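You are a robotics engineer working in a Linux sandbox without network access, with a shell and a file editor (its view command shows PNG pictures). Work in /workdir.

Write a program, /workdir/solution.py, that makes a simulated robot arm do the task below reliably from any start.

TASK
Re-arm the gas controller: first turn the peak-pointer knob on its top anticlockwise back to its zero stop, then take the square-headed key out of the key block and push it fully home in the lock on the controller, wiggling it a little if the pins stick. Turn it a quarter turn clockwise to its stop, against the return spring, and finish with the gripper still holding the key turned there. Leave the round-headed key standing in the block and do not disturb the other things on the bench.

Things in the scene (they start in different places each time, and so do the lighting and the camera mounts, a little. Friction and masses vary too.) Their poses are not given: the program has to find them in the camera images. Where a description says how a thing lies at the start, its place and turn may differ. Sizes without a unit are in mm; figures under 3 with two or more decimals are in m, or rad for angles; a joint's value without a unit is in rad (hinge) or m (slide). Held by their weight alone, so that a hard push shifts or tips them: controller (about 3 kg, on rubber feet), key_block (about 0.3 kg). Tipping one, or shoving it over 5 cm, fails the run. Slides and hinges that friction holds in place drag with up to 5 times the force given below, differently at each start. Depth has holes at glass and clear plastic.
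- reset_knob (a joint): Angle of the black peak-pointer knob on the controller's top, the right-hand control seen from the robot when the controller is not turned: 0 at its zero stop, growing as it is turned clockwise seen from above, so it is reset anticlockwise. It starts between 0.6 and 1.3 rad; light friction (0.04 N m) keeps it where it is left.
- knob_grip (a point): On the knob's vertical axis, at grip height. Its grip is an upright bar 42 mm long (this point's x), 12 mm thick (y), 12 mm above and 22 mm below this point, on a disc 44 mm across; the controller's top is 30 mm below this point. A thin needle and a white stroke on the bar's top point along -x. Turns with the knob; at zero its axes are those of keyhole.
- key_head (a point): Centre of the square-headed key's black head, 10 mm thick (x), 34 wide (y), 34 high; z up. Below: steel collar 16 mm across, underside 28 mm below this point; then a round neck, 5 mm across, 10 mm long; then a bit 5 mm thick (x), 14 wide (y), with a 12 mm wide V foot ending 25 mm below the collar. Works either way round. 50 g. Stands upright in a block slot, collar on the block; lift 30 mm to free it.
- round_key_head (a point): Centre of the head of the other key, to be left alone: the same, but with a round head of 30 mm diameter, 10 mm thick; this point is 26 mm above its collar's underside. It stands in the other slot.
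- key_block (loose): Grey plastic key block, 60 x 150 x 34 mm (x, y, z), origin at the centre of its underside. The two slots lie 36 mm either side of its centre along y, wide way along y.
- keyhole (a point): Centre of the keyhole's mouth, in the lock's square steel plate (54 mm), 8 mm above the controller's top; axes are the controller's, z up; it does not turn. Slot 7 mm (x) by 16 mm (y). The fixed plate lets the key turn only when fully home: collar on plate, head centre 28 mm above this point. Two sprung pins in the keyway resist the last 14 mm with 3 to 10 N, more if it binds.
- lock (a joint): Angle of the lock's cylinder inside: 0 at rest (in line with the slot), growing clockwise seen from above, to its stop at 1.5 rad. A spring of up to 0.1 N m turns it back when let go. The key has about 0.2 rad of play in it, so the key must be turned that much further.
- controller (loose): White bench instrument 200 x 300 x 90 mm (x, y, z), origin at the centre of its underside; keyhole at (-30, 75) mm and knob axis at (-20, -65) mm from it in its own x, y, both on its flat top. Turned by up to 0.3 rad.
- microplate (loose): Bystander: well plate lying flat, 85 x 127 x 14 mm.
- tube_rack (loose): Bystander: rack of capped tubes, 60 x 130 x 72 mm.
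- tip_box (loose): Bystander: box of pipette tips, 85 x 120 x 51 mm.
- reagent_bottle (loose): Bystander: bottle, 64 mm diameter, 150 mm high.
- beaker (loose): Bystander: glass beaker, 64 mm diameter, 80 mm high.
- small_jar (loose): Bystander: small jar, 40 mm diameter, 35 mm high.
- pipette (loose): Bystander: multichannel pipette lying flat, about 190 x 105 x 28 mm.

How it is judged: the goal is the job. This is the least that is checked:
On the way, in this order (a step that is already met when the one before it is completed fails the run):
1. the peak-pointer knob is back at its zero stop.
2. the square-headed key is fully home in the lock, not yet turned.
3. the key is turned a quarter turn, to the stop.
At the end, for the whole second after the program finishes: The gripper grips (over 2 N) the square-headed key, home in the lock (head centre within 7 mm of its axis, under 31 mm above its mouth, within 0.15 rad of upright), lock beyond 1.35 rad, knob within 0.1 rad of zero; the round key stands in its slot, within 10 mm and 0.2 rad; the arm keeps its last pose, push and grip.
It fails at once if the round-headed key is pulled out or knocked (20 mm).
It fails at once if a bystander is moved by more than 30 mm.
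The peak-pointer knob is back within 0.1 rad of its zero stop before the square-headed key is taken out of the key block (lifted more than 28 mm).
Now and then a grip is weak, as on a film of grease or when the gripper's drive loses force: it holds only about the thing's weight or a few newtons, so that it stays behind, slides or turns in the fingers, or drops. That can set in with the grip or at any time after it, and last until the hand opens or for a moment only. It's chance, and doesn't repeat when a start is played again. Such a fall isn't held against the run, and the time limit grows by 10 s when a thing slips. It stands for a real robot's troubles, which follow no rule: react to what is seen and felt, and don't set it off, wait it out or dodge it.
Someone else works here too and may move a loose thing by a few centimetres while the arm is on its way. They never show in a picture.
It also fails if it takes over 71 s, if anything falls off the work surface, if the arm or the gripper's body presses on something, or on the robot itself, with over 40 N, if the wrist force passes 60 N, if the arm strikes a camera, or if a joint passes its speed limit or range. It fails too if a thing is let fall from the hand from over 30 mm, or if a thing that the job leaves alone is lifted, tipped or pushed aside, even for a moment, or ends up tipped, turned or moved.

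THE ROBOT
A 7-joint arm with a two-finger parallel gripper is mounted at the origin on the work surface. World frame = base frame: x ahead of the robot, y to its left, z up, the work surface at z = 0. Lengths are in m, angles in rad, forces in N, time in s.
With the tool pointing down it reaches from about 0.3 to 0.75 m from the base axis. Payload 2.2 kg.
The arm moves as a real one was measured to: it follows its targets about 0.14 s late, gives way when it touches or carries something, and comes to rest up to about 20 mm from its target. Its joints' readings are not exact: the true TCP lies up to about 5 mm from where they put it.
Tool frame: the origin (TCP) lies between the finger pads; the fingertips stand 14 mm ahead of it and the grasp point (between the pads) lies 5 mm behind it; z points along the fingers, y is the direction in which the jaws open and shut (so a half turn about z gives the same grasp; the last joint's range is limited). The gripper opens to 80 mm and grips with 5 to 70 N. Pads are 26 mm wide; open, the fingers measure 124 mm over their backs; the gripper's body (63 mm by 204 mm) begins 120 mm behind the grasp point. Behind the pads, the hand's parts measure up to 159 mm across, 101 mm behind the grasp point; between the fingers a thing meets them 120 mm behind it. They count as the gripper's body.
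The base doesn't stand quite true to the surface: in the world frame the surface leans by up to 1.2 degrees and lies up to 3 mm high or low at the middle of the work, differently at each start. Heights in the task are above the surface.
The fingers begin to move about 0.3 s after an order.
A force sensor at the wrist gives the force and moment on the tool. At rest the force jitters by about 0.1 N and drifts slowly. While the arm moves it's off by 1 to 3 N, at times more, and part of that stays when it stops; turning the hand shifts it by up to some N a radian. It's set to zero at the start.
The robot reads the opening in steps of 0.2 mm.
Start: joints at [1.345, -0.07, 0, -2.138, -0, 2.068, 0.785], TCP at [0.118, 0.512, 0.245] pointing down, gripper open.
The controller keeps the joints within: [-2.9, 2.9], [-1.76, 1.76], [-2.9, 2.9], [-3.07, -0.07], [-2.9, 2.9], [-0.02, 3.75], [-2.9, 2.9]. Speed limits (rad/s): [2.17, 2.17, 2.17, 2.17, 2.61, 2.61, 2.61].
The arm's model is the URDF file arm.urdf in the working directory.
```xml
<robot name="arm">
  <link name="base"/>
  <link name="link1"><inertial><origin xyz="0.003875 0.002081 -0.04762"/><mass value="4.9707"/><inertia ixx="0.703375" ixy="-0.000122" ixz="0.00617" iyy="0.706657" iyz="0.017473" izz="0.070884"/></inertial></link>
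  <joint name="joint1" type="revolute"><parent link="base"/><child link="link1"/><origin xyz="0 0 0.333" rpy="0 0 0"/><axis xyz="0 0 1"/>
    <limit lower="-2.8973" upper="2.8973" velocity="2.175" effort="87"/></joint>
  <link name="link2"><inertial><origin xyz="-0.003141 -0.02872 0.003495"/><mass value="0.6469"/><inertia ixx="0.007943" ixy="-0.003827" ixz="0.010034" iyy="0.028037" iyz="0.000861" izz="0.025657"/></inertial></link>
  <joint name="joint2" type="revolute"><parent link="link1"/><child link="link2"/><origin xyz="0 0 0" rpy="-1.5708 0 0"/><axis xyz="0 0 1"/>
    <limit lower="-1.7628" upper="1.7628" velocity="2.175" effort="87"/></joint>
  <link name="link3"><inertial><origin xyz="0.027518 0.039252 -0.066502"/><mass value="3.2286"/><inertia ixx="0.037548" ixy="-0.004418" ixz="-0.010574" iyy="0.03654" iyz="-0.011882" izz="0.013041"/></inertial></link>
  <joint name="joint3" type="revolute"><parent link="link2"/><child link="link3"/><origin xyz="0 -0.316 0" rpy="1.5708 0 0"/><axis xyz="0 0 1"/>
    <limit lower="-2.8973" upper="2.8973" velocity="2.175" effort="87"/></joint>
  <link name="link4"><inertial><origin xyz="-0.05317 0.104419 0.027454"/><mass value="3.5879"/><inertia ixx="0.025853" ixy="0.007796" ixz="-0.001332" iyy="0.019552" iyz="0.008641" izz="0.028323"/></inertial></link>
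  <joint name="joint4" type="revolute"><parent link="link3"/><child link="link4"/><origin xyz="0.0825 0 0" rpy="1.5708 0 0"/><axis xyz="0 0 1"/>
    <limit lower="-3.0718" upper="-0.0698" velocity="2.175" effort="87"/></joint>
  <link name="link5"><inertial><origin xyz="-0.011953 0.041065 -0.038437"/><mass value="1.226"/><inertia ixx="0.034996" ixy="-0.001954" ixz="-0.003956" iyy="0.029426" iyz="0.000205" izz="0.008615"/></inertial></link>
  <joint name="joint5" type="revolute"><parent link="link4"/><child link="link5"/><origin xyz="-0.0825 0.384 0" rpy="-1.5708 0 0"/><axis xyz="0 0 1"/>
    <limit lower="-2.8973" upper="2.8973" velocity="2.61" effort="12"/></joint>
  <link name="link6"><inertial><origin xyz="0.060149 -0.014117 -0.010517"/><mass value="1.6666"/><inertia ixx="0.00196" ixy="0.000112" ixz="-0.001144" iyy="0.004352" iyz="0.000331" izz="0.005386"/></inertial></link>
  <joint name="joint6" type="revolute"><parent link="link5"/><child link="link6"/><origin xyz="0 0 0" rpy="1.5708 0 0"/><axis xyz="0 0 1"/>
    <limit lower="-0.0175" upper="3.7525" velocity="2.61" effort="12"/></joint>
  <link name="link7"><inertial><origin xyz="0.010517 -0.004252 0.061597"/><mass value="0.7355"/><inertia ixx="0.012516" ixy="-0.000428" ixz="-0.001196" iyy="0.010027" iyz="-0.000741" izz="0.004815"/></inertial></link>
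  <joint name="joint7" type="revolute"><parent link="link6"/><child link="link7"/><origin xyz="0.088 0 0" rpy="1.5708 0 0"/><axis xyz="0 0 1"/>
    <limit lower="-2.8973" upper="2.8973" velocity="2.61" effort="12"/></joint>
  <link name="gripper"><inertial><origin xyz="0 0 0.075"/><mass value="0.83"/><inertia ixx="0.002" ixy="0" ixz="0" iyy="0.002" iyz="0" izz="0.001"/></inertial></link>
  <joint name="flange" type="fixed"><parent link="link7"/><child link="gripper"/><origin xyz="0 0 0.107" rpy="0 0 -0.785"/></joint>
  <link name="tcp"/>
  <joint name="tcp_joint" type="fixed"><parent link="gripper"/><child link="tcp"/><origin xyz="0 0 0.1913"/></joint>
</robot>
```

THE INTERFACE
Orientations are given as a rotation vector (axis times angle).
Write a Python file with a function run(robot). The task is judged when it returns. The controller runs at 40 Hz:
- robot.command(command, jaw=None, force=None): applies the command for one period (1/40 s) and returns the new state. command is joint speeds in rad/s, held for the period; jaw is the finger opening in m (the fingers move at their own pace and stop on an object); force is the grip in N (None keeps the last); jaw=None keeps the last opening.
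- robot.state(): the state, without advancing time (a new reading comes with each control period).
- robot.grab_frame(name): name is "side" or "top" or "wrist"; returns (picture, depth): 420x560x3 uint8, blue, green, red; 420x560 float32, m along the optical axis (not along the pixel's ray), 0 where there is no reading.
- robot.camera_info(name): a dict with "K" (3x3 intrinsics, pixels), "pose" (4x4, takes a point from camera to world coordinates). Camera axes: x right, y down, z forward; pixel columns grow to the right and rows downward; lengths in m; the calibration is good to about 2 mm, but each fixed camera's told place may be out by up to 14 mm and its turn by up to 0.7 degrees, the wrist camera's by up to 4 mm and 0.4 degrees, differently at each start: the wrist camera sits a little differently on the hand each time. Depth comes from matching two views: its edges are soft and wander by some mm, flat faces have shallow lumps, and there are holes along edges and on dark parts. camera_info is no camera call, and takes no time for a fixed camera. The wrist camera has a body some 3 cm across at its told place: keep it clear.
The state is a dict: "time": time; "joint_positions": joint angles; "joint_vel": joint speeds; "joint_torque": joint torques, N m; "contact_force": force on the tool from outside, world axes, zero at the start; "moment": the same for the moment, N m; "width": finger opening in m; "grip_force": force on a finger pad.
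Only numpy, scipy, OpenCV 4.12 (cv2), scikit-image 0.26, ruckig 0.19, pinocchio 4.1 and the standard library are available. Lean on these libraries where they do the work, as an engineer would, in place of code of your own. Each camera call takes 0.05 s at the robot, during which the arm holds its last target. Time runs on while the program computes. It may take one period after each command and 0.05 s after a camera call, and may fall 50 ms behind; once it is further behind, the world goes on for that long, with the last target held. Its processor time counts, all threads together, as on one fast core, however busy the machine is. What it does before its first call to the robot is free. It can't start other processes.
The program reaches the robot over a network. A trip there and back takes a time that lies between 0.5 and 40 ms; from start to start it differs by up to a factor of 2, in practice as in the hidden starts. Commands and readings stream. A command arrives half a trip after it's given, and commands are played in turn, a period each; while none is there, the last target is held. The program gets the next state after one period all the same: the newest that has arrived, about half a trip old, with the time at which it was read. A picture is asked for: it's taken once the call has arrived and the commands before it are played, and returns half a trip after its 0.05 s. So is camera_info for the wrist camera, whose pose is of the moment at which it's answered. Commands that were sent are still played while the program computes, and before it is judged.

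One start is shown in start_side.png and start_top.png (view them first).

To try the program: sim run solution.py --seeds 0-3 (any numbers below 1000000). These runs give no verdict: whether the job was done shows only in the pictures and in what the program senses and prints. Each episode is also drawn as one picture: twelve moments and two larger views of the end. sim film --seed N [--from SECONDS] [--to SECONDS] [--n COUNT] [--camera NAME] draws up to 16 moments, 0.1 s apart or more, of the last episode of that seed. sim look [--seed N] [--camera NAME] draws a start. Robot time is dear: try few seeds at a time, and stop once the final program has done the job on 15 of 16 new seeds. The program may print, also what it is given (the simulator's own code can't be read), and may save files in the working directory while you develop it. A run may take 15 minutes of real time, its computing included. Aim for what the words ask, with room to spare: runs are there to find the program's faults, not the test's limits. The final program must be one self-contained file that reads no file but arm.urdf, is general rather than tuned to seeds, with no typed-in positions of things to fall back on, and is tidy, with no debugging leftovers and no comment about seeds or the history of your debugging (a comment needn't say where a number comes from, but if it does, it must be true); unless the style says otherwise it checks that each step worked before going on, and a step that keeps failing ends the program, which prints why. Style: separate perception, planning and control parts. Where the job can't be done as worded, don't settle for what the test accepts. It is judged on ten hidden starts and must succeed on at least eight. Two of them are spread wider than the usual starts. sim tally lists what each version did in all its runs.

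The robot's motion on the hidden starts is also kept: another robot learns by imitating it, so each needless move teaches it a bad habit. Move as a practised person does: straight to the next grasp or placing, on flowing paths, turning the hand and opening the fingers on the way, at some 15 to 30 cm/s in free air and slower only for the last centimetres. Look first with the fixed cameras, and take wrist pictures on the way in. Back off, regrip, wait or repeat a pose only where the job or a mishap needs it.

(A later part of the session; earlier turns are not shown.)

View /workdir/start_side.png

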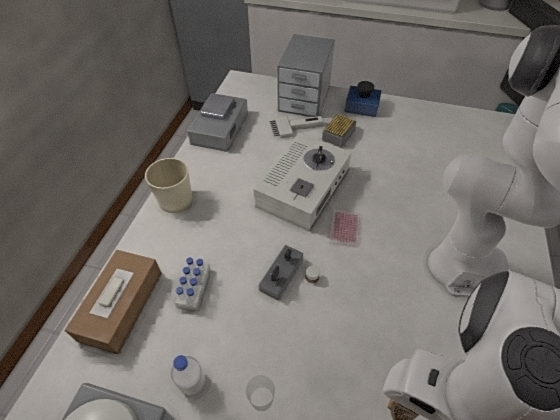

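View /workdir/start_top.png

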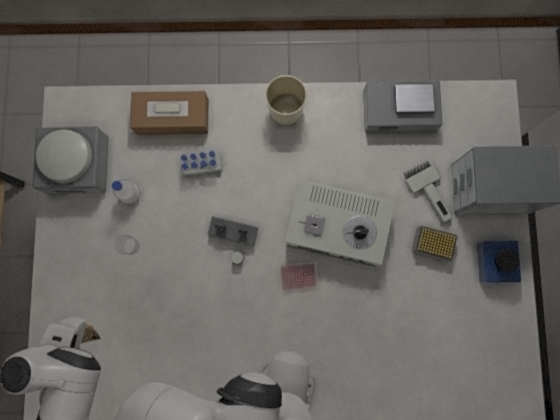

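```bash
cd /workdir; mkdir -p dev/log; cat > dev/a_common.py <<'E'
"""Re-arm the gas controller: zero the knob, fetch the square key, push it home and turn it.

The file has three parts: perception (pictures to poses), control (poses to joint speeds)
and planning (the steps of the job, with their checks and recoveries).

A pose is the vector (x, y, z, yaw, lean about x, lean about y).
"""
from collections import deque, namedtuple

import cv2
import numpy as np
import pinocchio as pin
from ruckig import ControlInterface, InputParameter, Ruckig, Synchronization, Trajectory

cv2.setNumThreads(1)

X, Y, Z, YAW = range(4)

CONTROLLER_SIZE, CONTROLLER_HEIGHT = (0.200, 0.300), 0.090
KNOB_ON_TOP = np.array([-0.020, -0.065, 0.030])     # from the centre of the controller's top
KEYHOLE_ON_TOP = np.array([-0.030, 0.075, 0.008])
BAR_SIZE, BAR_RISE = (0.012, 0.042), 0.012          # the knob's bar; its top above the grip point
KNOB_MID_ANGLE = 0.95
PLATE_SIZE = (0.054, 0.054)
MOUTH_SIZE = (0.009, 0.018)                         # the keyhole with its dark rim
BLOCK_SIZE, BLOCK_HEIGHT, SLOT_OFFSET = (0.060, 0.150), 0.034, 0.036
HEAD_THICKNESS, HEAD_HALF = 0.010, 0.017
HEAD_TO_COLLAR, BLADE_LENGTH = 0.028, 0.025
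KEY_TURN = 1.5 + 0.2                                # the lock's travel and the key's play
FINGERTIP, PAD_HALF = 0.014, 0.0125


class StepFailed(Exception):
    """A step of the job cannot be completed."""


def wrap(angle, period=2 * np.pi):
    return (angle + period / 2) % period - period / 2


def axes(pose):
    return pin.exp3(np.array([pose[4], pose[5], 0.0])) @ pin.exp3(np.array([0.0, 0.0, pose[YAW]]))


def tool_axes(pose):
    """Axes of a tool that points down at this pose."""
    return axes(pose) * [1, -1, -1]


def pose_of(position, rotation):
    up = rotation[:, 2]
    lean = np.array([-up[1], up[0], 0.0]) / np.sinc(np.arccos(min(up[2], 1.0)) / np.pi)
    heading = pin.exp3(-lean) @ rotation[:, 0]
    return np.r_[position, np.arctan2(heading[1], heading[0]), lean[:2]]


def shifted(pose, offset=(0, 0, 0), turn=0.0):
    """The pose moved along its own axes, then turned about its own vertical."""
    return pose + np.r_[axes(pose) @ offset, turn, 0, 0]


def raised(pose, height):
    return shifted(pose, (0, 0, height))


def flat_distance(a, b):
    return np.hypot(a[X] - b[X], a[Y] - b[Y])


E
cat > dev/b_perc.py <<'E'
# --------------------------------------------------------------------------------------------
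# Perception
# --------------------------------------------------------------------------------------------

Patch = namedtuple("Patch", "pose size pixels")


class View:
    """A picture with its depth, and the pose of the camera (and of the tool, for the wrist)."""

    def __init__(self, frame, intrinsics, camera, tool=None):
        self.colour, self.depth = frame
        self.grey = cv2.cvtColor(self.colour, cv2.COLOR_BGR2GRAY).astype(np.float32)
        self.valid = self.depth > 0
        self.K, self.camera, self.tool = intrinsics, camera, tool
        rows, cols = self.depth.shape
        x = ((np.arange(cols) - self.K[0, 2]) / self.K[0, 0]).astype(np.float32)
        y = ((np.arange(rows) - self.K[1, 2]) / self.K[1, 1]).astype(np.float32)
        self.cloud = cv2.merge([self.depth * x, self.depth * y[:, None], self.depth])

    def points(self, pose):
        """Each pixel's point in the axes of a pose."""
        relative = np.c_[self.camera[:3, :3], self.camera[:3, 3] - pose[:3]]
        return cv2.transform(self.cloud, axes(pose).T @ relative)

    def project(self, points):
        seen = (points - self.camera[:3, 3]) @ self.camera[:3, :3] @ self.K.T
        return seen[..., :2] / seen[..., 2:]

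    def on_plane(self, rows, cols, plane):
        """Where pixels' rays meet the xy plane of a pose, in its own x and y."""
        rays = np.c_[cols, rows, np.ones(len(rows))] @ np.linalg.inv(self.K).T
        rays = rays @ self.camera[:3, :3].T @ axes(plane)
        eye = (self.camera[:3, 3] - plane[:3]) @ axes(plane)
        return eye[:2] - rays[:, :2] * eye[2] / rays[:, 2:]


def fit_plane(view, guess, reach, bands):
    """The guessed pose, raised and leant onto the flat face seen around it, or None."""
    points = view.points(guess)[::4, ::4][view.valid[::4, ::4]].astype(float)
    points = points[np.all(np.abs(points) < reach, axis=1)]
    if len(points) < 60:
        return None
    design = np.c_[points[:, :2], np.ones(len(points))]
    fit = np.array([0, 0, np.median(points[:, Z])])
    for band in bands:
        near = np.abs(design @ fit - points[:, Z]) < band
        if near.sum() < 40:
            return None
        fit = np.linalg.lstsq(design[near], points[near, Z], rcond=None)[0]
    plane = raised(guess, fit[2])
    return pose_of(plane[:3], axes(guess) @ pin.exp3(np.array([fit[1], -fit[0], 0])))


def patches(view, mask, plane, least=150):
    """The mask's blobs as rectangles on a plane, y the long way, turned as little as can be."""
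    mask = cv2.morphologyEx(mask.astype(np.uint8), cv2.MORPH_CLOSE, np.ones((3, 3)))
    mask = cv2.morphologyEx(mask, cv2.MORPH_OPEN, np.ones((5, 5)))
    for contour in cv2.findContours(mask, cv2.RETR_EXTERNAL, cv2.CHAIN_APPROX_NONE)[0]:
        if cv2.contourArea(contour) < least:
            continue
        outline = view.on_plane(contour[:, 0, 1], contour[:, 0, 0], plane)
        m = cv2.moments((outline * 1000).astype(np.float32))
        centre = np.array([m["m10"], m["m01"], 0]) / m["m00"] / 1000
        spread, ways = np.linalg.eigh([[m["mu20"], m["mu11"]], [m["mu11"], m["mu02"]]])
        turn = wrap(np.arctan2(ways[1, 0], ways[0, 0]), np.pi)
        pixels = cv2.drawContours(np.zeros_like(mask), [contour], 0, 1, cv2.FILLED) > 0
        yield Patch(shifted(plane, centre, turn), np.sqrt(12 * spread / m["m00"]) / 1000, pixels)


def misfit(patch, size):
    return np.abs(patch.size - size).sum()


def best_patch(candidates, size, tolerance):
    best = min(candidates, key=lambda patch: misfit(patch, size), default=None)
    return best.pose if best is not None and misfit(best, size) < tolerance else None


def edge_offsets(view, image, starts, ends, search):
    """Find edges near 3D segments that have their dark side on the left, seen by the camera.

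    Returns each segment's normal in the image, the edge's offset along it, and its contrast.
    """
    a, b = view.project(starts), view.project(ends)
    normals = (b - a)[:, ::-1] * [-1, 1] / np.linalg.norm(b - a, axis=1, keepdims=True)
    steps = np.arange(-search - 1, search + 1.01, 0.25)
    along = a[:, None] + (b - a)[:, None] * np.linspace(0, 1, 10)[:, None]
    grid = along[:, :, None] + normals[:, None, None] * steps[:, None]
    samples = cv2.remap(image, grid.reshape(-1, len(steps), 2).astype(np.float32), None,
                        cv2.INTER_LINEAR, borderMode=cv2.BORDER_REPLICATE)
    profiles = samples.reshape(len(a), -1, len(steps)).mean(axis=1)
    rise, steps = profiles[:, 8:] - profiles[:, :-8], steps[4:-4]
    contrast = rise.max(axis=1)
    crest = np.maximum(rise - 0.7 * contrast[:, None], 0) + 1e-9
    crest *= np.abs(steps - steps[rise.argmax(axis=1), None]) <= 1.5
    return normals, crest @ steps / crest.sum(axis=1), contrast


def fit_outline(view, image, starts, ends, ways, search, least_contrast):
    """The shift, along the given directions, that lays segments on the image's edges, or None."""
    normals, offsets, contrast = edge_offsets(view, image, starts, ends, search)
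    middles = (starts + ends) / 2
    slopes = np.stack([((view.project(middles + way / 1000) - view.project(middles)) * normals).sum(1)
                       for way in ways], axis=1)
    clear = contrast > least_contrast
    weights = clear.astype(float)
    for scale in (3, 1.5, 0.7, 0.5, 0.5):
        shift = np.linalg.solve(slopes.T * weights @ slopes + 0.002 * np.eye(len(ways)),
                                slopes.T * weights @ offsets)
        weights = clear / (1 + ((slopes @ shift - offsets) / scale) ** 2)
    return shift @ ways / 1000 if weights.mean() > 0.3 else None


def polyline(corners, pieces):
    """Starts and ends of segments along a line through corners, keeping off the corners."""
    corners = np.asarray(corners, float)
    cuts = np.linspace(0.12, 0.88, pieces + 1)[:, None, None]
    marks = corners[:-1] + cuts * np.diff(corners, axis=0)
    return marks[:-1].reshape(-1, 3), marks[1:].reshape(-1, 3)


def calibrate_mount(frame, intrinsics, mount, opening):
    """Correct the wrist camera's place on the hand from the outline of the open fingers."""
    mount = mount.copy()
    half = opening / 2
    finger = np.array([[PAD_HALF, half + 0.0125, -0.016], [PAD_HALF, half + 0.0015, FINGERTIP],
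                       [PAD_HALF, half, FINGERTIP], [-PAD_HALF, half, FINGERTIP],
                       [-PAD_HALF, half, -0.016]])
    other = (finger * [1, -1, 1])[::-1]
    lines = [polyline(part, 3) for part in (finger[:2], finger[2:], other[:3], other[3:])]
    starts, ends = np.concatenate(lines, axis=1)
    view = View(frame, intrinsics, mount)
    beyond = (view.depth > np.linalg.norm(mount[:3, 3]) + 0.1).astype(np.float32)
    for image, ways, search, contrast in ((cv2.medianBlur(beyond, 5), 2, 14, 0.2),
                                          (view.grey, 2, 4, 5), (view.grey, 3, 2, 5)):
        shift = fit_outline(view, image, starts, ends, np.eye(3)[:ways], search, contrast)
        if shift is not None:
            mount[:3, 3] -= shift
    return mount


def bench_heights(view):
    """The bench's plane in a fixed camera's view, and each pixel's height above it within reach."""
    ahead = np.array([0.45, 0, 0, 0, 0, 0])
    bench = fit_plane(view, ahead, (0.35, 0.6, 0.05), (0.02, 0.01, 0.007, 0.007))
    if bench is None:
        raise StepFailed("the bench is not visible")
    x, y, height = cv2.split(view.points(bench))
    within = view.valid & (x > -0.35) & (cv2.magnitude(x + np.float32(bench[X]), y) < 0.92)
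    return bench, np.where(within, height, np.float32(-1))


def agreed(sightings, tolerance):
    """From each camera's (cost, pose) candidates, the mean of those that agree best, or None."""
    best_cost, best = np.inf, None
    for cost, pose in (sighting for camera in sightings for sighting in camera):
        if cost > tolerance:
            continue
        group = [min(((c, p) for c, p in camera if c <= tolerance and flat_distance(p, pose) < 0.06),
                     key=lambda sighting: sighting[0], default=(tolerance, pose))
                 for camera in sightings]
        total = sum(c for c, _ in group)
        if total < best_cost:
            spread = np.array([p - pose for _, p in group])
            spread[:, YAW] = wrap(spread[:, YAW], np.pi)
            best_cost, best = total, pose + spread.mean(axis=0)
    return best


def survey(views):
    """Rough poses of the tops of the controller and the key block, from the fixed cameras."""
    controllers, blocks = [], []
    for view in views:
        bench, height = bench_heights(view)
        tall = patches(view, (height > 0.072) & (height < 0.14), raised(bench, CONTROLLER_HEIGHT), 1500)
        controllers.append([(misfit(patch, CONTROLLER_SIZE), patch.pose) for patch in tall])
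        bench_grey = np.median(view.grey[::4, ::4][np.abs(height[::4, ::4]) < 0.007])
        saturation = cv2.cvtColor(view.colour, cv2.COLOR_BGR2HSV)[..., 1]
        dark_and_low = (height > 0.014) & (height < 0.09) & (view.grey < 0.8 * bench_grey)
        blocks.append([(misfit(patch, BLOCK_SIZE)
                        + 2 * abs(np.median(height[patch.pixels]) - BLOCK_HEIGHT)
                        + 0.001 * max(saturation[patch.pixels].mean() - 30, 0), patch.pose)
                       for patch in patches(view, dark_and_low, raised(bench, BLOCK_HEIGHT), 300)])
    return agreed(controllers, 0.09), agreed(blocks, 0.06)


def controller_top(view, guess):
    """The guessed centre of the controller's top, with its height, lean and yaw measured."""
    top = fit_plane(view, guess, (0.11, 0.16, 0.03), (0.006, 0.002, 0.0015))
    if top is None:
        return None
    # Its vents and edges run along its axes, so their gradients give the yaw.
    corners = np.array([[-120, -170], [120, -170], [120, 170], [-120, 170]], np.float32)
    seen = view.project(top[:3] + corners / 1000 @ axes(top)[:, :2].T).astype(np.float32)
    flatten = cv2.getPerspectiveTransform(seen, corners - corners[0])
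    level = cv2.medianBlur((np.abs(view.points(top)[..., Z]) < 0.004).astype(np.uint8), 5)
    level = cv2.erode(cv2.warpPerspective(level, flatten, (240, 340)), np.ones((11, 11)))
    flat = cv2.GaussianBlur(cv2.warpPerspective(view.grey, flatten, (240, 340)), (0, 0), 1.5)
    slope = (cv2.Scharr(flat, -1, 1, 0) + 1j * cv2.Scharr(flat, -1, 0, 1))[level > 0]
    return shifted(top, turn=np.angle(np.sum(slope ** 4 / (np.abs(slope) ** 2 + 1))) / 4)


def locate_knob(view, guess):
    """The knob's grip point with the axes of its zero stop, and its angle; or None."""
    top = controller_top(view, shifted(guess, -KNOB_ON_TOP))
    if top is None:
        return None
    level = shifted(top, KNOB_ON_TOP + [0, 0, BAR_RISE])
    x, y, height = cv2.split(view.points(level))
    mask = (np.abs(height) < 0.008) & (cv2.magnitude(x, y) < 0.1)
    bar = best_patch(patches(view, mask, level), BAR_SIZE, 0.014)
    if bar is None:
        return None
    angle = wrap(top[YAW] - bar[YAW] - np.pi / 2 - 0.7, np.pi) + 0.7
    return np.r_[raised(bar, -BAR_RISE)[:3], top[3:]], angle


def locate_square_key(view, guess):
    """The top of the key block and the head of the square key in it, or None."""
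    points = view.points(guess)
    mask = (np.abs(points[..., Z]) < 0.016) | ((points[..., Z] > 0) & (points[..., Z] < 0.05))
    nearby = (patch for patch in patches(view, mask & view.valid, guess, 2000)
              if flat_distance(patch.pose, guess) < 0.1)
    rough = best_patch(nearby, BLOCK_SIZE, 0.05)
    top = None if rough is None else fit_plane(view, rough, (0.024, 0.068, 0.02), (0.004, 0.002))
    if top is None:
        return None
    height = view.points(top)[..., Z]
    block = best_patch(patches(view, (height > -0.006) & (height < 0.05), top, 2000), BLOCK_SIZE, 0.02)
    if block is None:
        return None
    points = view.points(block)[view.valid & (height > 0.03) & (height < 0.05)]
    crowns = []
    for side in (-1, 1):
        head = points[np.all(np.abs(points[:, :2] - [0, side * SLOT_OFFSET]) < [0.009, 0.02], axis=1)]
        crowns.append(np.percentile(head[:, Z], 60) if len(head) > 30 else 0.0)
    print("crowns", np.round(crowns, 4))  #DBG
    if abs(max(crowns) - HEAD_TO_COLLAR - HEAD_HALF) > 0.003 or np.ptp(crowns) < 0.002:
        return None
    return block, shifted(block, (0, np.sign(crowns[1] - crowns[0]) * SLOT_OFFSET, HEAD_TO_COLLAR))


def rectangle(pose, size, pieces):
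    corners = np.array([[1, 1], [-1, 1], [-1, -1], [1, -1], [1, 1]]) * size / 2
    return polyline(pose[:3] + corners @ axes(pose)[:, :2].T, pieces)


def locate_keyhole(view, guess):
    """The keyhole's pose, or None."""
    top = controller_top(view, shifted(guess, -KEYHOLE_ON_TOP))
    if top is None:
        return None
    return shifted(top, KEYHOLE_ON_TOP)


E
cat > dev/c_ctl.py <<'E'
# --------------------------------------------------------------------------------------------
# Control
# --------------------------------------------------------------------------------------------

PERIOD = 1 / 40


class Model:
    """The arm's kinematics, and its servo and friction as identified from logged motions."""

    FLANGE_STIFFNESS, JOINT_STIFFNESS = [400] * 3 + [15] * 3, np.diag([40, 30, 50, 25, 35, 25, 10])
    FLANGE_DAMPING, JOINT_DAMPING = [37] * 3 + [2] * 3, np.diag([4, 6, 5, 5, 3, 2, 1])
    ROTOR_INERTIA = np.diag([0.28, 0.28, 0.2, 0.17, 0.06, 0.06, 0.033])
    FRICTION = np.array([1.05, 1.44, 0.6, 0.88, 0.6, 0.49, 0.39])
    BIAS = np.array([0.15, -1.5, 0.13, 0.67, 0.0, 0.04, 0.07])
    SPEED_LIMIT = np.array([2.17] * 4 + [2.61] * 3)
    STEERED = [0, 1, 3, 4, 5, 6]    # the third joint stays put, which keeps the elbow up

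    def __init__(self):
        self.model = pin.buildModelFromUrdf("arm.urdf")
        self.data = self.model.createData()

    def tool(self, q):
        pin.framesForwardKinematics(self.model, self.data, q)
        return self.data.oMf[self.model.getFrameId("tcp")].homogeneous.copy()

    def jacobian(self, q, frame="tcp"):
        return pin.computeFrameJacobian(self.model, self.data, q, self.model.getFrameId(frame),
                                        pin.LOCAL_WORLD_ALIGNED).copy()

    def joint_motion(self, q, twist):
        motion = np.zeros(7)
        jacobian = self.jacobian(q)[:, self.STEERED]
        motion[self.STEERED] = np.linalg.solve(jacobian.T @ jacobian + 1e-5 * np.eye(6), jacobian.T @ twist)
        return motion

    def joints_for(self, pose, q):
        for _ in range(3):
            tool = self.tool(q)
            error = np.r_[pose[:3] - tool[:3, 3], pin.log3(tool_axes(pose) @ tool[:3, :3].T)]
            q = q + self.joint_motion(q, error)
        if (np.any(q < self.model.lowerPositionLimit + 0.05)
                or np.any(q > self.model.upperPositionLimit - 0.05) or q[3] > -0.6):
            raise StepFailed("the next pose is out of the arm's reach")
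        return q

    def impedance(self, q):
        """Stiffness, damping and inertia at the joints."""
        flange = self.jacobian(q, "gripper")
        inertia = np.triu(pin.crba(self.model, self.data, q))
        return (flange.T * self.FLANGE_STIFFNESS @ flange + self.JOINT_STIFFNESS,
                flange.T * self.FLANGE_DAMPING @ flange + self.JOINT_DAMPING,
                inertia + np.triu(inertia, 1).T + self.ROTOR_INERTIA)


class Path:
    """A jerk-limited path of poses that can be redirected at any moment."""

    def __init__(self, pose, time):
        self.ruckig, self.trajectory, self.request = Ruckig(6), Trajectory(6), InputParameter(6)
        self.request.max_acceleration = [0.7, 0.7, 0.8, 4.0, 1.5, 1.5]
        self.request.max_jerk = [4.0, 4.0, 5.0, 25.0, 8.0, 8.0]
        self.time = time
        self.reset(pose)

    def reset(self, pose):
        self.pose, self.velocity, self.acceleration = pose.copy(), np.zeros(6), np.zeros(6)
        self.head_for(pose, np.ones(6))

    def head_for(self, goal, speeds, together=False):
        self.request.control_interface = ControlInterface.Position
        self.request.synchronization = Synchronization.Phase if together else Synchronization.No
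        self.request.target_position, self.request.target_velocity = goal, np.zeros(6)
        self.request.max_velocity = speeds
        self._replan()

    def cruise(self, velocity):
        self.request.control_interface = ControlInterface.Velocity
        self.request.synchronization = Synchronization.No
        self.request.target_velocity = velocity
        self._replan()

    def _replan(self):
        self.request.current_position = self.pose
        self.request.current_velocity = self.velocity.round(9)
        self.request.current_acceleration = self.acceleration.round(9)
        self.ruckig.calculate(self.request, self.trajectory)
        self.began = self.time

    def advance(self, time):
        self.time = max(self.time, time)
        self.pose, self.velocity, self.acceleration = map(
            np.array, self.trajectory.at_time(self.time - self.began))

    @property
    def time_left(self):
        return self.began + self.trajectory.duration - self.time


class Arm:
    """Makes the soft, sticky arm follow a path, by leading its joint targets with a model."""

    LEAD = 0.055            # from a reading until the command given on it takes effect
    PICTURE_PAUSE = 0.06
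    TWIST_ORDER = [0, 1, 2, 4, 5, 3]

    def __init__(self, robot, model):
        self.robot, self.model = robot, model
        self.wrenches = deque(maxlen=3)
        self._read(robot.state())
        self.target, self.planned = self.q.copy(), self.q.copy()
        self.path = Path(self.pose, self.time)
        self.history = deque([np.r_[self.time, self.q, np.zeros(7)]], maxlen=10)
        self.drag, self.trim = np.zeros(7), np.zeros(7)
        self.jaw = self.grip = None
        self.in_contact = False     # while set, errors are not integrated
        self.push = 0.0             # downward force to exert
        self.applied_push = 0.0

    def _read(self, state):
        self.time, self.q, self.speed = state["time"], state["joint_positions"], state["joint_vel"]
        self.width, self.grip_force = state["width"], state["grip_force"]
        tool = self.model.tool(self.q)
        self.pose = pose_of(tool[:3, 3], tool[:3, :3] * [1, -1, -1])
        self.wrenches.append(np.r_[state["contact_force"], state["moment"]])
        self.force, self.moment = np.split(np.mean(self.wrenches, axis=0), 2)

    def step(self, extra_lead=0.0):
        """Follow the path for one control period."""
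        state = self.robot.state()
        if state["time"] > self.time:
            self._read(state)
        model, path = self.model, self.path
        path.advance(self.time + self.LEAD + extra_lead)
        q = self.planned = model.joints_for(path.pose, self.planned)
        speed = model.joint_motion(q, path.velocity[self.TWIST_ORDER])
        acceleration = model.joint_motion(q, path.acceleration[self.TWIST_ORDER])
        self.history.append(np.r_[path.time, q, speed])
        times, *columns = np.transpose(self.history)
        due = np.array([np.interp(self.time, times, column) for column in columns])
        error, speed_error = due[:7] - self.q, due[7:] - self.speed

        stiffness, damping, inertia = model.impedance(q)
        if not self.in_contact:
            self.trim += 7 * PERIOD * stiffness @ np.clip(error, -0.004, 0.004)
            self.trim = np.clip(self.trim, -model.FRICTION, model.FRICTION)
        sliding = np.tanh((speed + 8 * error) / 0.007)
        self.drag += 0.22 * (model.BIAS + 0.8 * model.FRICTION * sliding - self.drag)
        self.applied_push += 0.3 * (self.push - self.applied_push)
        torque = (inertia @ (acceleration + 65 * error + 5 * speed_error) + damping @ speed
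                  + self.drag + self.trim - self.applied_push * model.jacobian(q)[Z])
        target = q + 1.3 * error + 0.035 * speed_error + np.linalg.solve(stiffness, torque)

        command = (target - self.target) / PERIOD
        command /= max(1.0, np.max(np.abs(command) / (0.9 * model.SPEED_LIMIT)))
        self.target += command * PERIOD
        self._read(self.robot.command(command, jaw=self.jaw, force=self.grip))

    def run_until(self, done, timeout=8.0):
        """Follow the path until done() holds; returns whether it did in time."""
        deadline = self.time + timeout
        while not done():
            if self.time >= deadline:
                return False
            self.step()
        return True

    def hold(self, duration):
        self.run_until(lambda: False, duration)

    def finish_move(self, early=0.0):
        self.run_until(lambda: self.path.time_left <= early)

    def travel(self, goal, speed=0.28):
        """Set off straight for a pose, all axes arriving together."""
        way = np.abs(goal[:3] - self.path.pose[:3]) + 1e-6
        speeds = np.maximum(speed * way / np.linalg.norm(way), 0.4 * speed)
        self.path.head_for(goal, np.r_[speeds, 1.4, 0.7, 0.7], together=True)

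    def steer(self, goal, vertical_speed, speed=0.25):
        """Set off for a pose, each axis arriving as soon as it can."""
        self.path.head_for(goal, [speed, speed, vertical_speed, 1.4, 0.5, 0.5])

    def relax(self):
        """Give up the present move and any push, and stay where the hand really is."""
        self.path.reset(self.pose)
        self.push = 0.0

    def wrist_picture(self):
        """A frame from the wrist camera, and the tool's pose at the moment it was taken."""
        self.step(extra_lead=self.PICTURE_PAUSE / 2)
        time, q, speed = self.time, self.q, self.speed
        frame = self.robot.grab_frame("wrist")
        self._read(self.robot.state())
        return frame, self.model.tool(q + speed * np.clip(self.time - 0.05 - time, 0, 0.06))


E
cat > dev/d_plan.py <<'E'
class Job:
    def __init__(self, robot):
        model = Model()
        self.robot, self.arm = robot, Arm(robot, model)

    def look(self):
        frame, tool = self.arm.wrist_picture()
        return View(frame, self.intrinsics, tool @ self.mount, tool)

    def fixed(self):
        out=[]
        for name in ("top","side"):
            i=self.robot.camera_info(name); out.append(View(self.robot.grab_frame(name), i["K"], i["pose"]))
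        return out

    def turn(self, end, extra):
        arm=self.arm; way=np.sign(end-arm.pose[YAW]); m0=arm.moment[Z]
        while True:
            left=way*(end-arm.path.pose[YAW])
            arm.path.cruise([0,0,0,way*np.clip(3.2*left,.13,1.2),0,0]); arm.step()
            if left<-extra or way*(m0-arm.moment[Z])>.5: break
        print("turned",left,arm.pose[YAW]-end,arm.width)

    def run(self):
        arm=self.arm
        info=self.robot.camera_info("wrist"); self.intrinsics=info["K"]
        told=np.linalg.inv(arm.model.tool(self.robot.state()["joint_positions"]))@info["pose"]
        self.mount=calibrate_mount(self.robot.grab_frame("wrist"),info["K"],told,arm.width); print("mount",(self.mount-told)[:3,3]*1e3)
        top,block=survey(self.fixed()); print(top,block,arm.time)
        knob=shifted(top,KNOB_ON_TOP); g=shifted(knob,(0,0,.09),-.95)
        arm.travel(g); arm.jaw=.045
        arm.run_until(lambda: flat_distance(arm.pose,g)<.06)
        knob,a=locate_knob(self.look(),knob); print(knob,a)
        arm.steer(shifted(knob,(0,0,.035),-a),.1); arm.finish_move(.25)
        r=locate_knob(self.look(),knob); print(r)
        if r: knob,a=r
        arm.steer(shifted(knob,(0,0,0),-a),.08); arm.finish_move(.2)
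        arm.jaw=0;arm.grip=30;arm.hold(.3);arm.in_contact=True;arm.run_until(lambda:arm.grip_force>20,2);self.look()
        self.turn(knob[YAW],.1);arm.relax();arm.jaw=.045;arm.run_until(lambda:arm.width>.02,2);arm.in_contact=False
        arm.steer(raised(arm.pose,.065),.2);arm.run_until(lambda:arm.pose[Z]>knob[Z]+.03)
        r=locate_knob(self.look(),knob); print(r)
        if r: knob,a=r
        g=shifted(block,(0,0,.15),np.pi/2);arm.travel(g);arm.hold(.5);self.look();arm.run_until(lambda: flat_distance(arm.pose,g)<.06)
        block,key=locate_square_key(self.look(),block);print(block,key)
        arm.steer(shifted(key,(0,0,.05),np.pi/2),.12);arm.finish_move(.3)
        r=locate_square_key(self.look(),block);print(r)
        arm.finish_move(.0);self.look()
        arm.steer(shifted(key,(0,0,0),np.pi/2),.08);arm.finish_move(.2)
        arm.jaw=0;arm.grip=50;arm.hold(.3);arm.in_contact=True;arm.run_until(lambda:arm.grip_force>35,2);self.look();arm.in_contact=False
        hole=shifted(knob,KEYHOLE_ON_TOP-KNOB_ON_TOP)
        arm.steer(raised(arm.path.pose,.14),.2);arm.run_until(lambda:arm.pose[Z]>key[Z]+.04);self.look();arm.run_until(lambda:arm.pose[Z]>key[Z]+.09)
        g=shifted(hole,(0,0,.053+.055),np.pi/2);arm.travel(g);arm.run_until(lambda: flat_distance(arm.pose,g)<.05);self.look();arm.finish_move();self.look()
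        for h in (.035,.02,.008):
            arm.steer(shifted(hole,(0,0,.053+h),np.pi/2),.1);arm.finish_move();print(locate_keyhole(self.look(),hole))

def run(robot):
    Job(robot).run()
E
cat > dev/z_log.py <<'E'

np.set_printoptions(suppress=True,precision=4,linewidth=170)
_run=run
def run(robot):
    import pickle,traceback
    L=dict(steps=[],views=[],frames=[],info={})
    class R:
        def __getattr__(s,n):return getattr(robot,n)
        def grab_frame(s,n):
            f=robot.grab_frame(n);L['frames'].append((n,f));return f
        def camera_info(s,n):
            f=robot.camera_info(n);L['info'][n]=f;return f
    st=Arm.step
    def step(s,*a,**k):
        t0=s.target.copy();st(s,*a,**k);L['steps'].append(np.r_[s.time,s.pose,s.path.time,s.path.pose,s.wrenches[-1],s.width,s.grip_force,s.push,(s.target-t0)*40,s.q,s.trim])
    Arm.step=step
    lk=Job.look
    def look(s):
        v=lk(s);L['views'].append((s.arm.time,(v.colour,v.depth),v.K,v.camera,v.tool,s.arm.width));return v
    Job.look=look
    try:_run(R())
    except Exception:print(traceback.format_exc())
    n='%.0f'%(L['info']['top']['pose'][0,3]*1e5);print('log',n)
    pickle.dump(L,open(f'dev/log/{n}.pkl','wb'))
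E
cat > dev/mk.sh <<'E'
cd /workdir; cat dev/a_common.py dev/b_perc.py dev/c_ctl.py dev/d_plan.py > dev/sol.py
grep -v '#DBG' dev/sol.py > solution.py; cat dev/sol.py dev/z_log.py > dev/trial.py
E
sh dev/mk.sh; cat > dev/t1.py <<'E'
import sys,pickle,time;sys.path.insert(0,'dev')
from sol import *
np.set_printoptions(suppress=True,precision=4,linewidth=170)
M=Model();rows=[]
for s in range(6):
    d=pickle.load(open(f'dev/s{s}.pkl','rb'));t=time.process_time()
    print(survey([View(d[n][0],d[n][1]['K'],d[n][1]['pose']) for n in('top','side')]),time.process_time()-t)
    f,i=d['wrist'];X0=np.linalg.inv(M.tool(d['s']['joint_positions']))@i['pose'];X1=calibrate_mount(f,i['K'],X0,d['s']['width']);print((X1-X0)[:3,3]*1e3)
    half=.0402;finger = np.array([[PAD_HALF, half + 0.0125, -0.016], [PAD_HALF, half + 0.0015, FINGERTIP],[PAD_HALF, half, FINGERTIP], [-PAD_HALF, half, FINGERTIP],[-PAD_HALF, half, -0.016]]);other = (finger * [1, -1, 1])[::-1]
    v=View(f,i['K'],X1)
    print([edge_offsets(v,v.grey,*polyline(p,3),4)[1].round(1).tolist() for p in(finger[:2],finger[2:4],finger[3:],other[3:],other[1:3],other[:2])])
for f in('2744','2737'):
  d=pickle.load(open(f'dev/p1_{f}.pkl','rb'));K=d['wi']['K'];X0=np.linalg.inv(M.tool(d['pics'][0][1]['joint_positions']))@d['wi']['pose'];X1=calibrate_mount(d['pics'][0][0],K,X0,.0805)
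  for i,(fr,s0,s1,_) in enumerate(d['pics']):
    v=View(fr,K,M.tool(s0['joint_positions']+s0['joint_vel']*(s1['time']-.05-s0['time']))@X1);t=time.process_time()
    if 7<=i<=11:print(i,locate_knob(v,shifted(np.r_[d['C'],0,0],KNOB_ON_TOP+[0,0,.09])),time.process_time()-t)
    if 13<=i<=16:print(i,locate_square_key(v,raised(np.r_[d['B'],0,0],.034)),time.process_time()-t)
    if i>16:print(i,locate_keyhole(v,shifted(np.r_[d['C'],0,0],KEYHOLE_ON_TOP+[0,0,.09])))
E
OPENBLAS_NUM_THREADS=1 python dev/t1.py
```

```text
(array([ 0.6377, -0.191 ,  0.0885, -0.1856,  0.0138,  0.0068]), array([ 0.5271,  0.1624,  0.0382, -0.1509,  0.0138,  0.0068])) 0.03847267500000001
[ 1.0338 -2.6891  0.1517]
[[-1.1, 0.5, -2.2], [-0.1, -0.1, -0.2], [0.3, 0.0, 0.1], [-2.3, 0.4, 1.5], [-0.2, -0.2, -0.5], [1.3, 1.1, 0.9]]
(array([0.6151, 0.0047, 0.089 , 0.1991, 0.0022, 0.0201]), array([ 0.5112,  0.2798,  0.0357, -0.1131,  0.0022,  0.0201])) 0.039073795999999994
[ 0.7756  1.1325 -0.0231]
[[1.1, 1.0, -1.6], [-0.1, -0.1, -0.2], [0.3, 0.1, 0.5], [-1.9, 0.7, 1.7], [-0.2, -0.2, -0.4], [0.6, 0.6, 0.7]]
(array([ 0.5508, -0.0835,  0.0936, -0.0109,  0.0176, -0.0101]), array([ 0.5303,  0.246 ,  0.0432,  0.4108,  0.0176, -0.0101])) 0.02477166799999997
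[ 2.5365 -2.3323 -0.9882]
[[0.6, 1.0, -1.1], [-0.2, -0.1, -0.1], [0.7, 0.6, 1.2], [-1.0, 2.4, 3.3], [-0.0, -0.2, -0.2], [0.0, 0.1, 0.2]]
(array([ 0.539 , -0.1451,  0.0968, -0.2312, -0.0036, -0.0192]), array([ 0.4417,  0.3073,  0.0373, -0.3735, -0.0036, -0.0192])) 0.025167571
[-0.4364 -1.5627  1.2661]
[[1.2, 1.2, -0.7], [-0.1, -0.1, -0.1], [0.2, 0.1, 0.6], [-1.1, 2.9, 3.7], [0.2, -0.1, -0.0], [-0.1, -0.1, -0.1]]
(array([ 0.5761, -0.1541,  0.0801, -0.2324, -0.0001,  0.0162]), array([ 0.6073,  0.2558,  0.0236, -0.0917, -0.0001,  0.0162])) 0.03153725500000004
[-1.6165 -1.657  -3.6142]
[[1.0, 0.9, -1.3], [0.1, 0.0, -0.1], [-0.0, -0.2, -0.2], [-1.0, 1.1, 2.2], [0.1, -0.1, -0.2], [0.7, 0.5, 0.7]]
(array([ 0.4927, -0.1075,  0.0833,  0.2631,  0.0193,  0.0002]), array([0.443 , 0.2774, 0.0347, 0.137 , 0.0193, 0.0002])) 0.02360881800000003
[ 0.2611 -2.3033 -1.1381]
[[-0.6, 1.5, -0.6], [-0.2, -0.1, -0.1], [-3.6, -3.7, -3.9], [4.0, -3.8, -3.1], [0.9, 0.9, 1.0], [-0.9, -0.8, -0.8]]
7 (array([ 0.6153, -0.2591,  0.1223, -0.1461,  0.0089, -0.0073]), np.float64(0.7947591279274231)) 0.010257381999999926
8 (array([ 0.6161, -0.261 ,  0.1222, -0.1472,  0.0083, -0.0077]), np.float64(0.8342572158865502)) 0.008390899000000007
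9 (array([ 0.6156, -0.261 ,  0.1223, -0.1445,  0.0091, -0.0078]), np.float64(0.8054928514814967)) 0.008714800000000023
10 (array([ 0.6148, -0.2595,  0.1223, -0.1468,  0.0106, -0.0031]), np.float64(0.8172674896668031)) 0.008978960999999952
11 (array([ 0.6158, -0.2588,  0.1222, -0.1413,  0.0108, -0.0023]), np.float64(0.8097284096516926)) 0.009959892000000026
crowns [0.0385 0.044 ]
13 (array([ 0.5251,  0.1631,  0.0399, -0.121 ,  0.0117,  0.0004]), array([ 0.5295,  0.1985,  0.0683, -0.121 ,  0.0117,  0.0004])) 0.011179421999999994
crowns [0.0382 0.0442]
14 (array([ 0.5275,  0.1612,  0.0398, -0.1283,  0.0086, -0.0032]), array([ 0.532 ,  0.1966,  0.0681, -0.1283,  0.0086, -0.0032])) 0.009132741000000055
crowns [0.0386 0.0443]
15 (array([ 0.5281,  0.1623,  0.0401, -0.1248,  0.0095, -0.0048]), array([ 0.5324,  0.1978,  0.0684, -0.1248,  0.0095, -0.0048])) 0.008394369999999984
crowns [0.0381 0.0441]
16 (array([ 0.5275,  0.1622,  0.0402, -0.1363,  0.0078, -0.0074]), array([ 0.5322,  0.1976,  0.0685, -0.1363,  0.0078, -0.0074])) 0.008041318999999936
17 [ 0.6206 -0.1208  0.1015 -0.1381  0.0079  0.0009]
18 [ 0.6212 -0.1206  0.1014 -0.1464  0.0051  0.001 ]
19 [ 0.6209 -0.1207  0.1015 -0.1424  0.0047  0.0007]
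20 [ 0.6212 -0.1206  0.1015 -0.1454  0.0049  0.0008]
21 [ 0.6212 -0.1206  0.1014 -0.1461  0.0043  0.0006]
7 (array([ 0.6203, -0.075 ,  0.1206,  0.1845, -0.0042,  0.0106]), np.float64(1.1909440252853345)) 0.008948370000000039
8 (array([ 0.6207, -0.0755,  0.1206,  0.1822, -0.0038,  0.0111]), np.float64(1.1901905928988172)) 0.008875899999999937
9 (array([ 0.6204, -0.0753,  0.1206,  0.1797, -0.0036,  0.0109]), np.float64(1.1622514159895212)) 0.007899729000000022
10 (array([ 0.6207, -0.0751,  0.1206,  0.1853, -0.0048,  0.0131]), np.float64(1.1750451842515532)) 0.008399819999999947
11 (array([ 0.6207, -0.0744,  0.1206,  0.1838, -0.0047,  0.0129]), np.float64(1.1742700338822691)) 0.009223370999999925
crowns [0.044  0.0383]
13 (array([ 0.5201,  0.2707,  0.0351, -0.076 , -0.0027,  0.0147]), array([ 0.5178,  0.2348,  0.0633, -0.076 , -0.0027,  0.0147])) 0.00752825800000001
crowns [0.0436 0.0386]
14 (array([ 0.522 ,  0.2693,  0.0352, -0.0812,  0.0002,  0.0119]), array([ 0.5194,  0.2334,  0.0632, -0.0812,  0.0002,  0.0119])) 0.006556676999999955
crowns [0.044  0.0386]
15 (array([ 0.5221,  0.2694,  0.0352, -0.0768, -0.0008,  0.0147]), array([ 0.5198,  0.2335,  0.0632, -0.0768, -0.0008,  0.0147])) 0.005712037000000003
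crowns [0.0435 0.0377]
16 (array([ 0.5223,  0.2705,  0.0354, -0.081 , -0.001 ,  0.0116]), array([ 0.5197,  0.2347,  0.0635, -0.081 , -0.001 ,  0.0116])) 0.006978448000000026
17 [ 0.5649  0.08    0.0991  0.1824 -0.0045  0.0119]
18 [ 0.5643  0.0797  0.0988  0.1908 -0.0064  0.0102]
19 [ 0.5633  0.079   0.0988  0.206  -0.0064  0.0108]
20 [ 0.5633  0.079   0.0988  0.2058 -0.0063  0.0106]
21 [ 0.5636  0.0792  0.0988  0.2014 -0.0056  0.0105]
```

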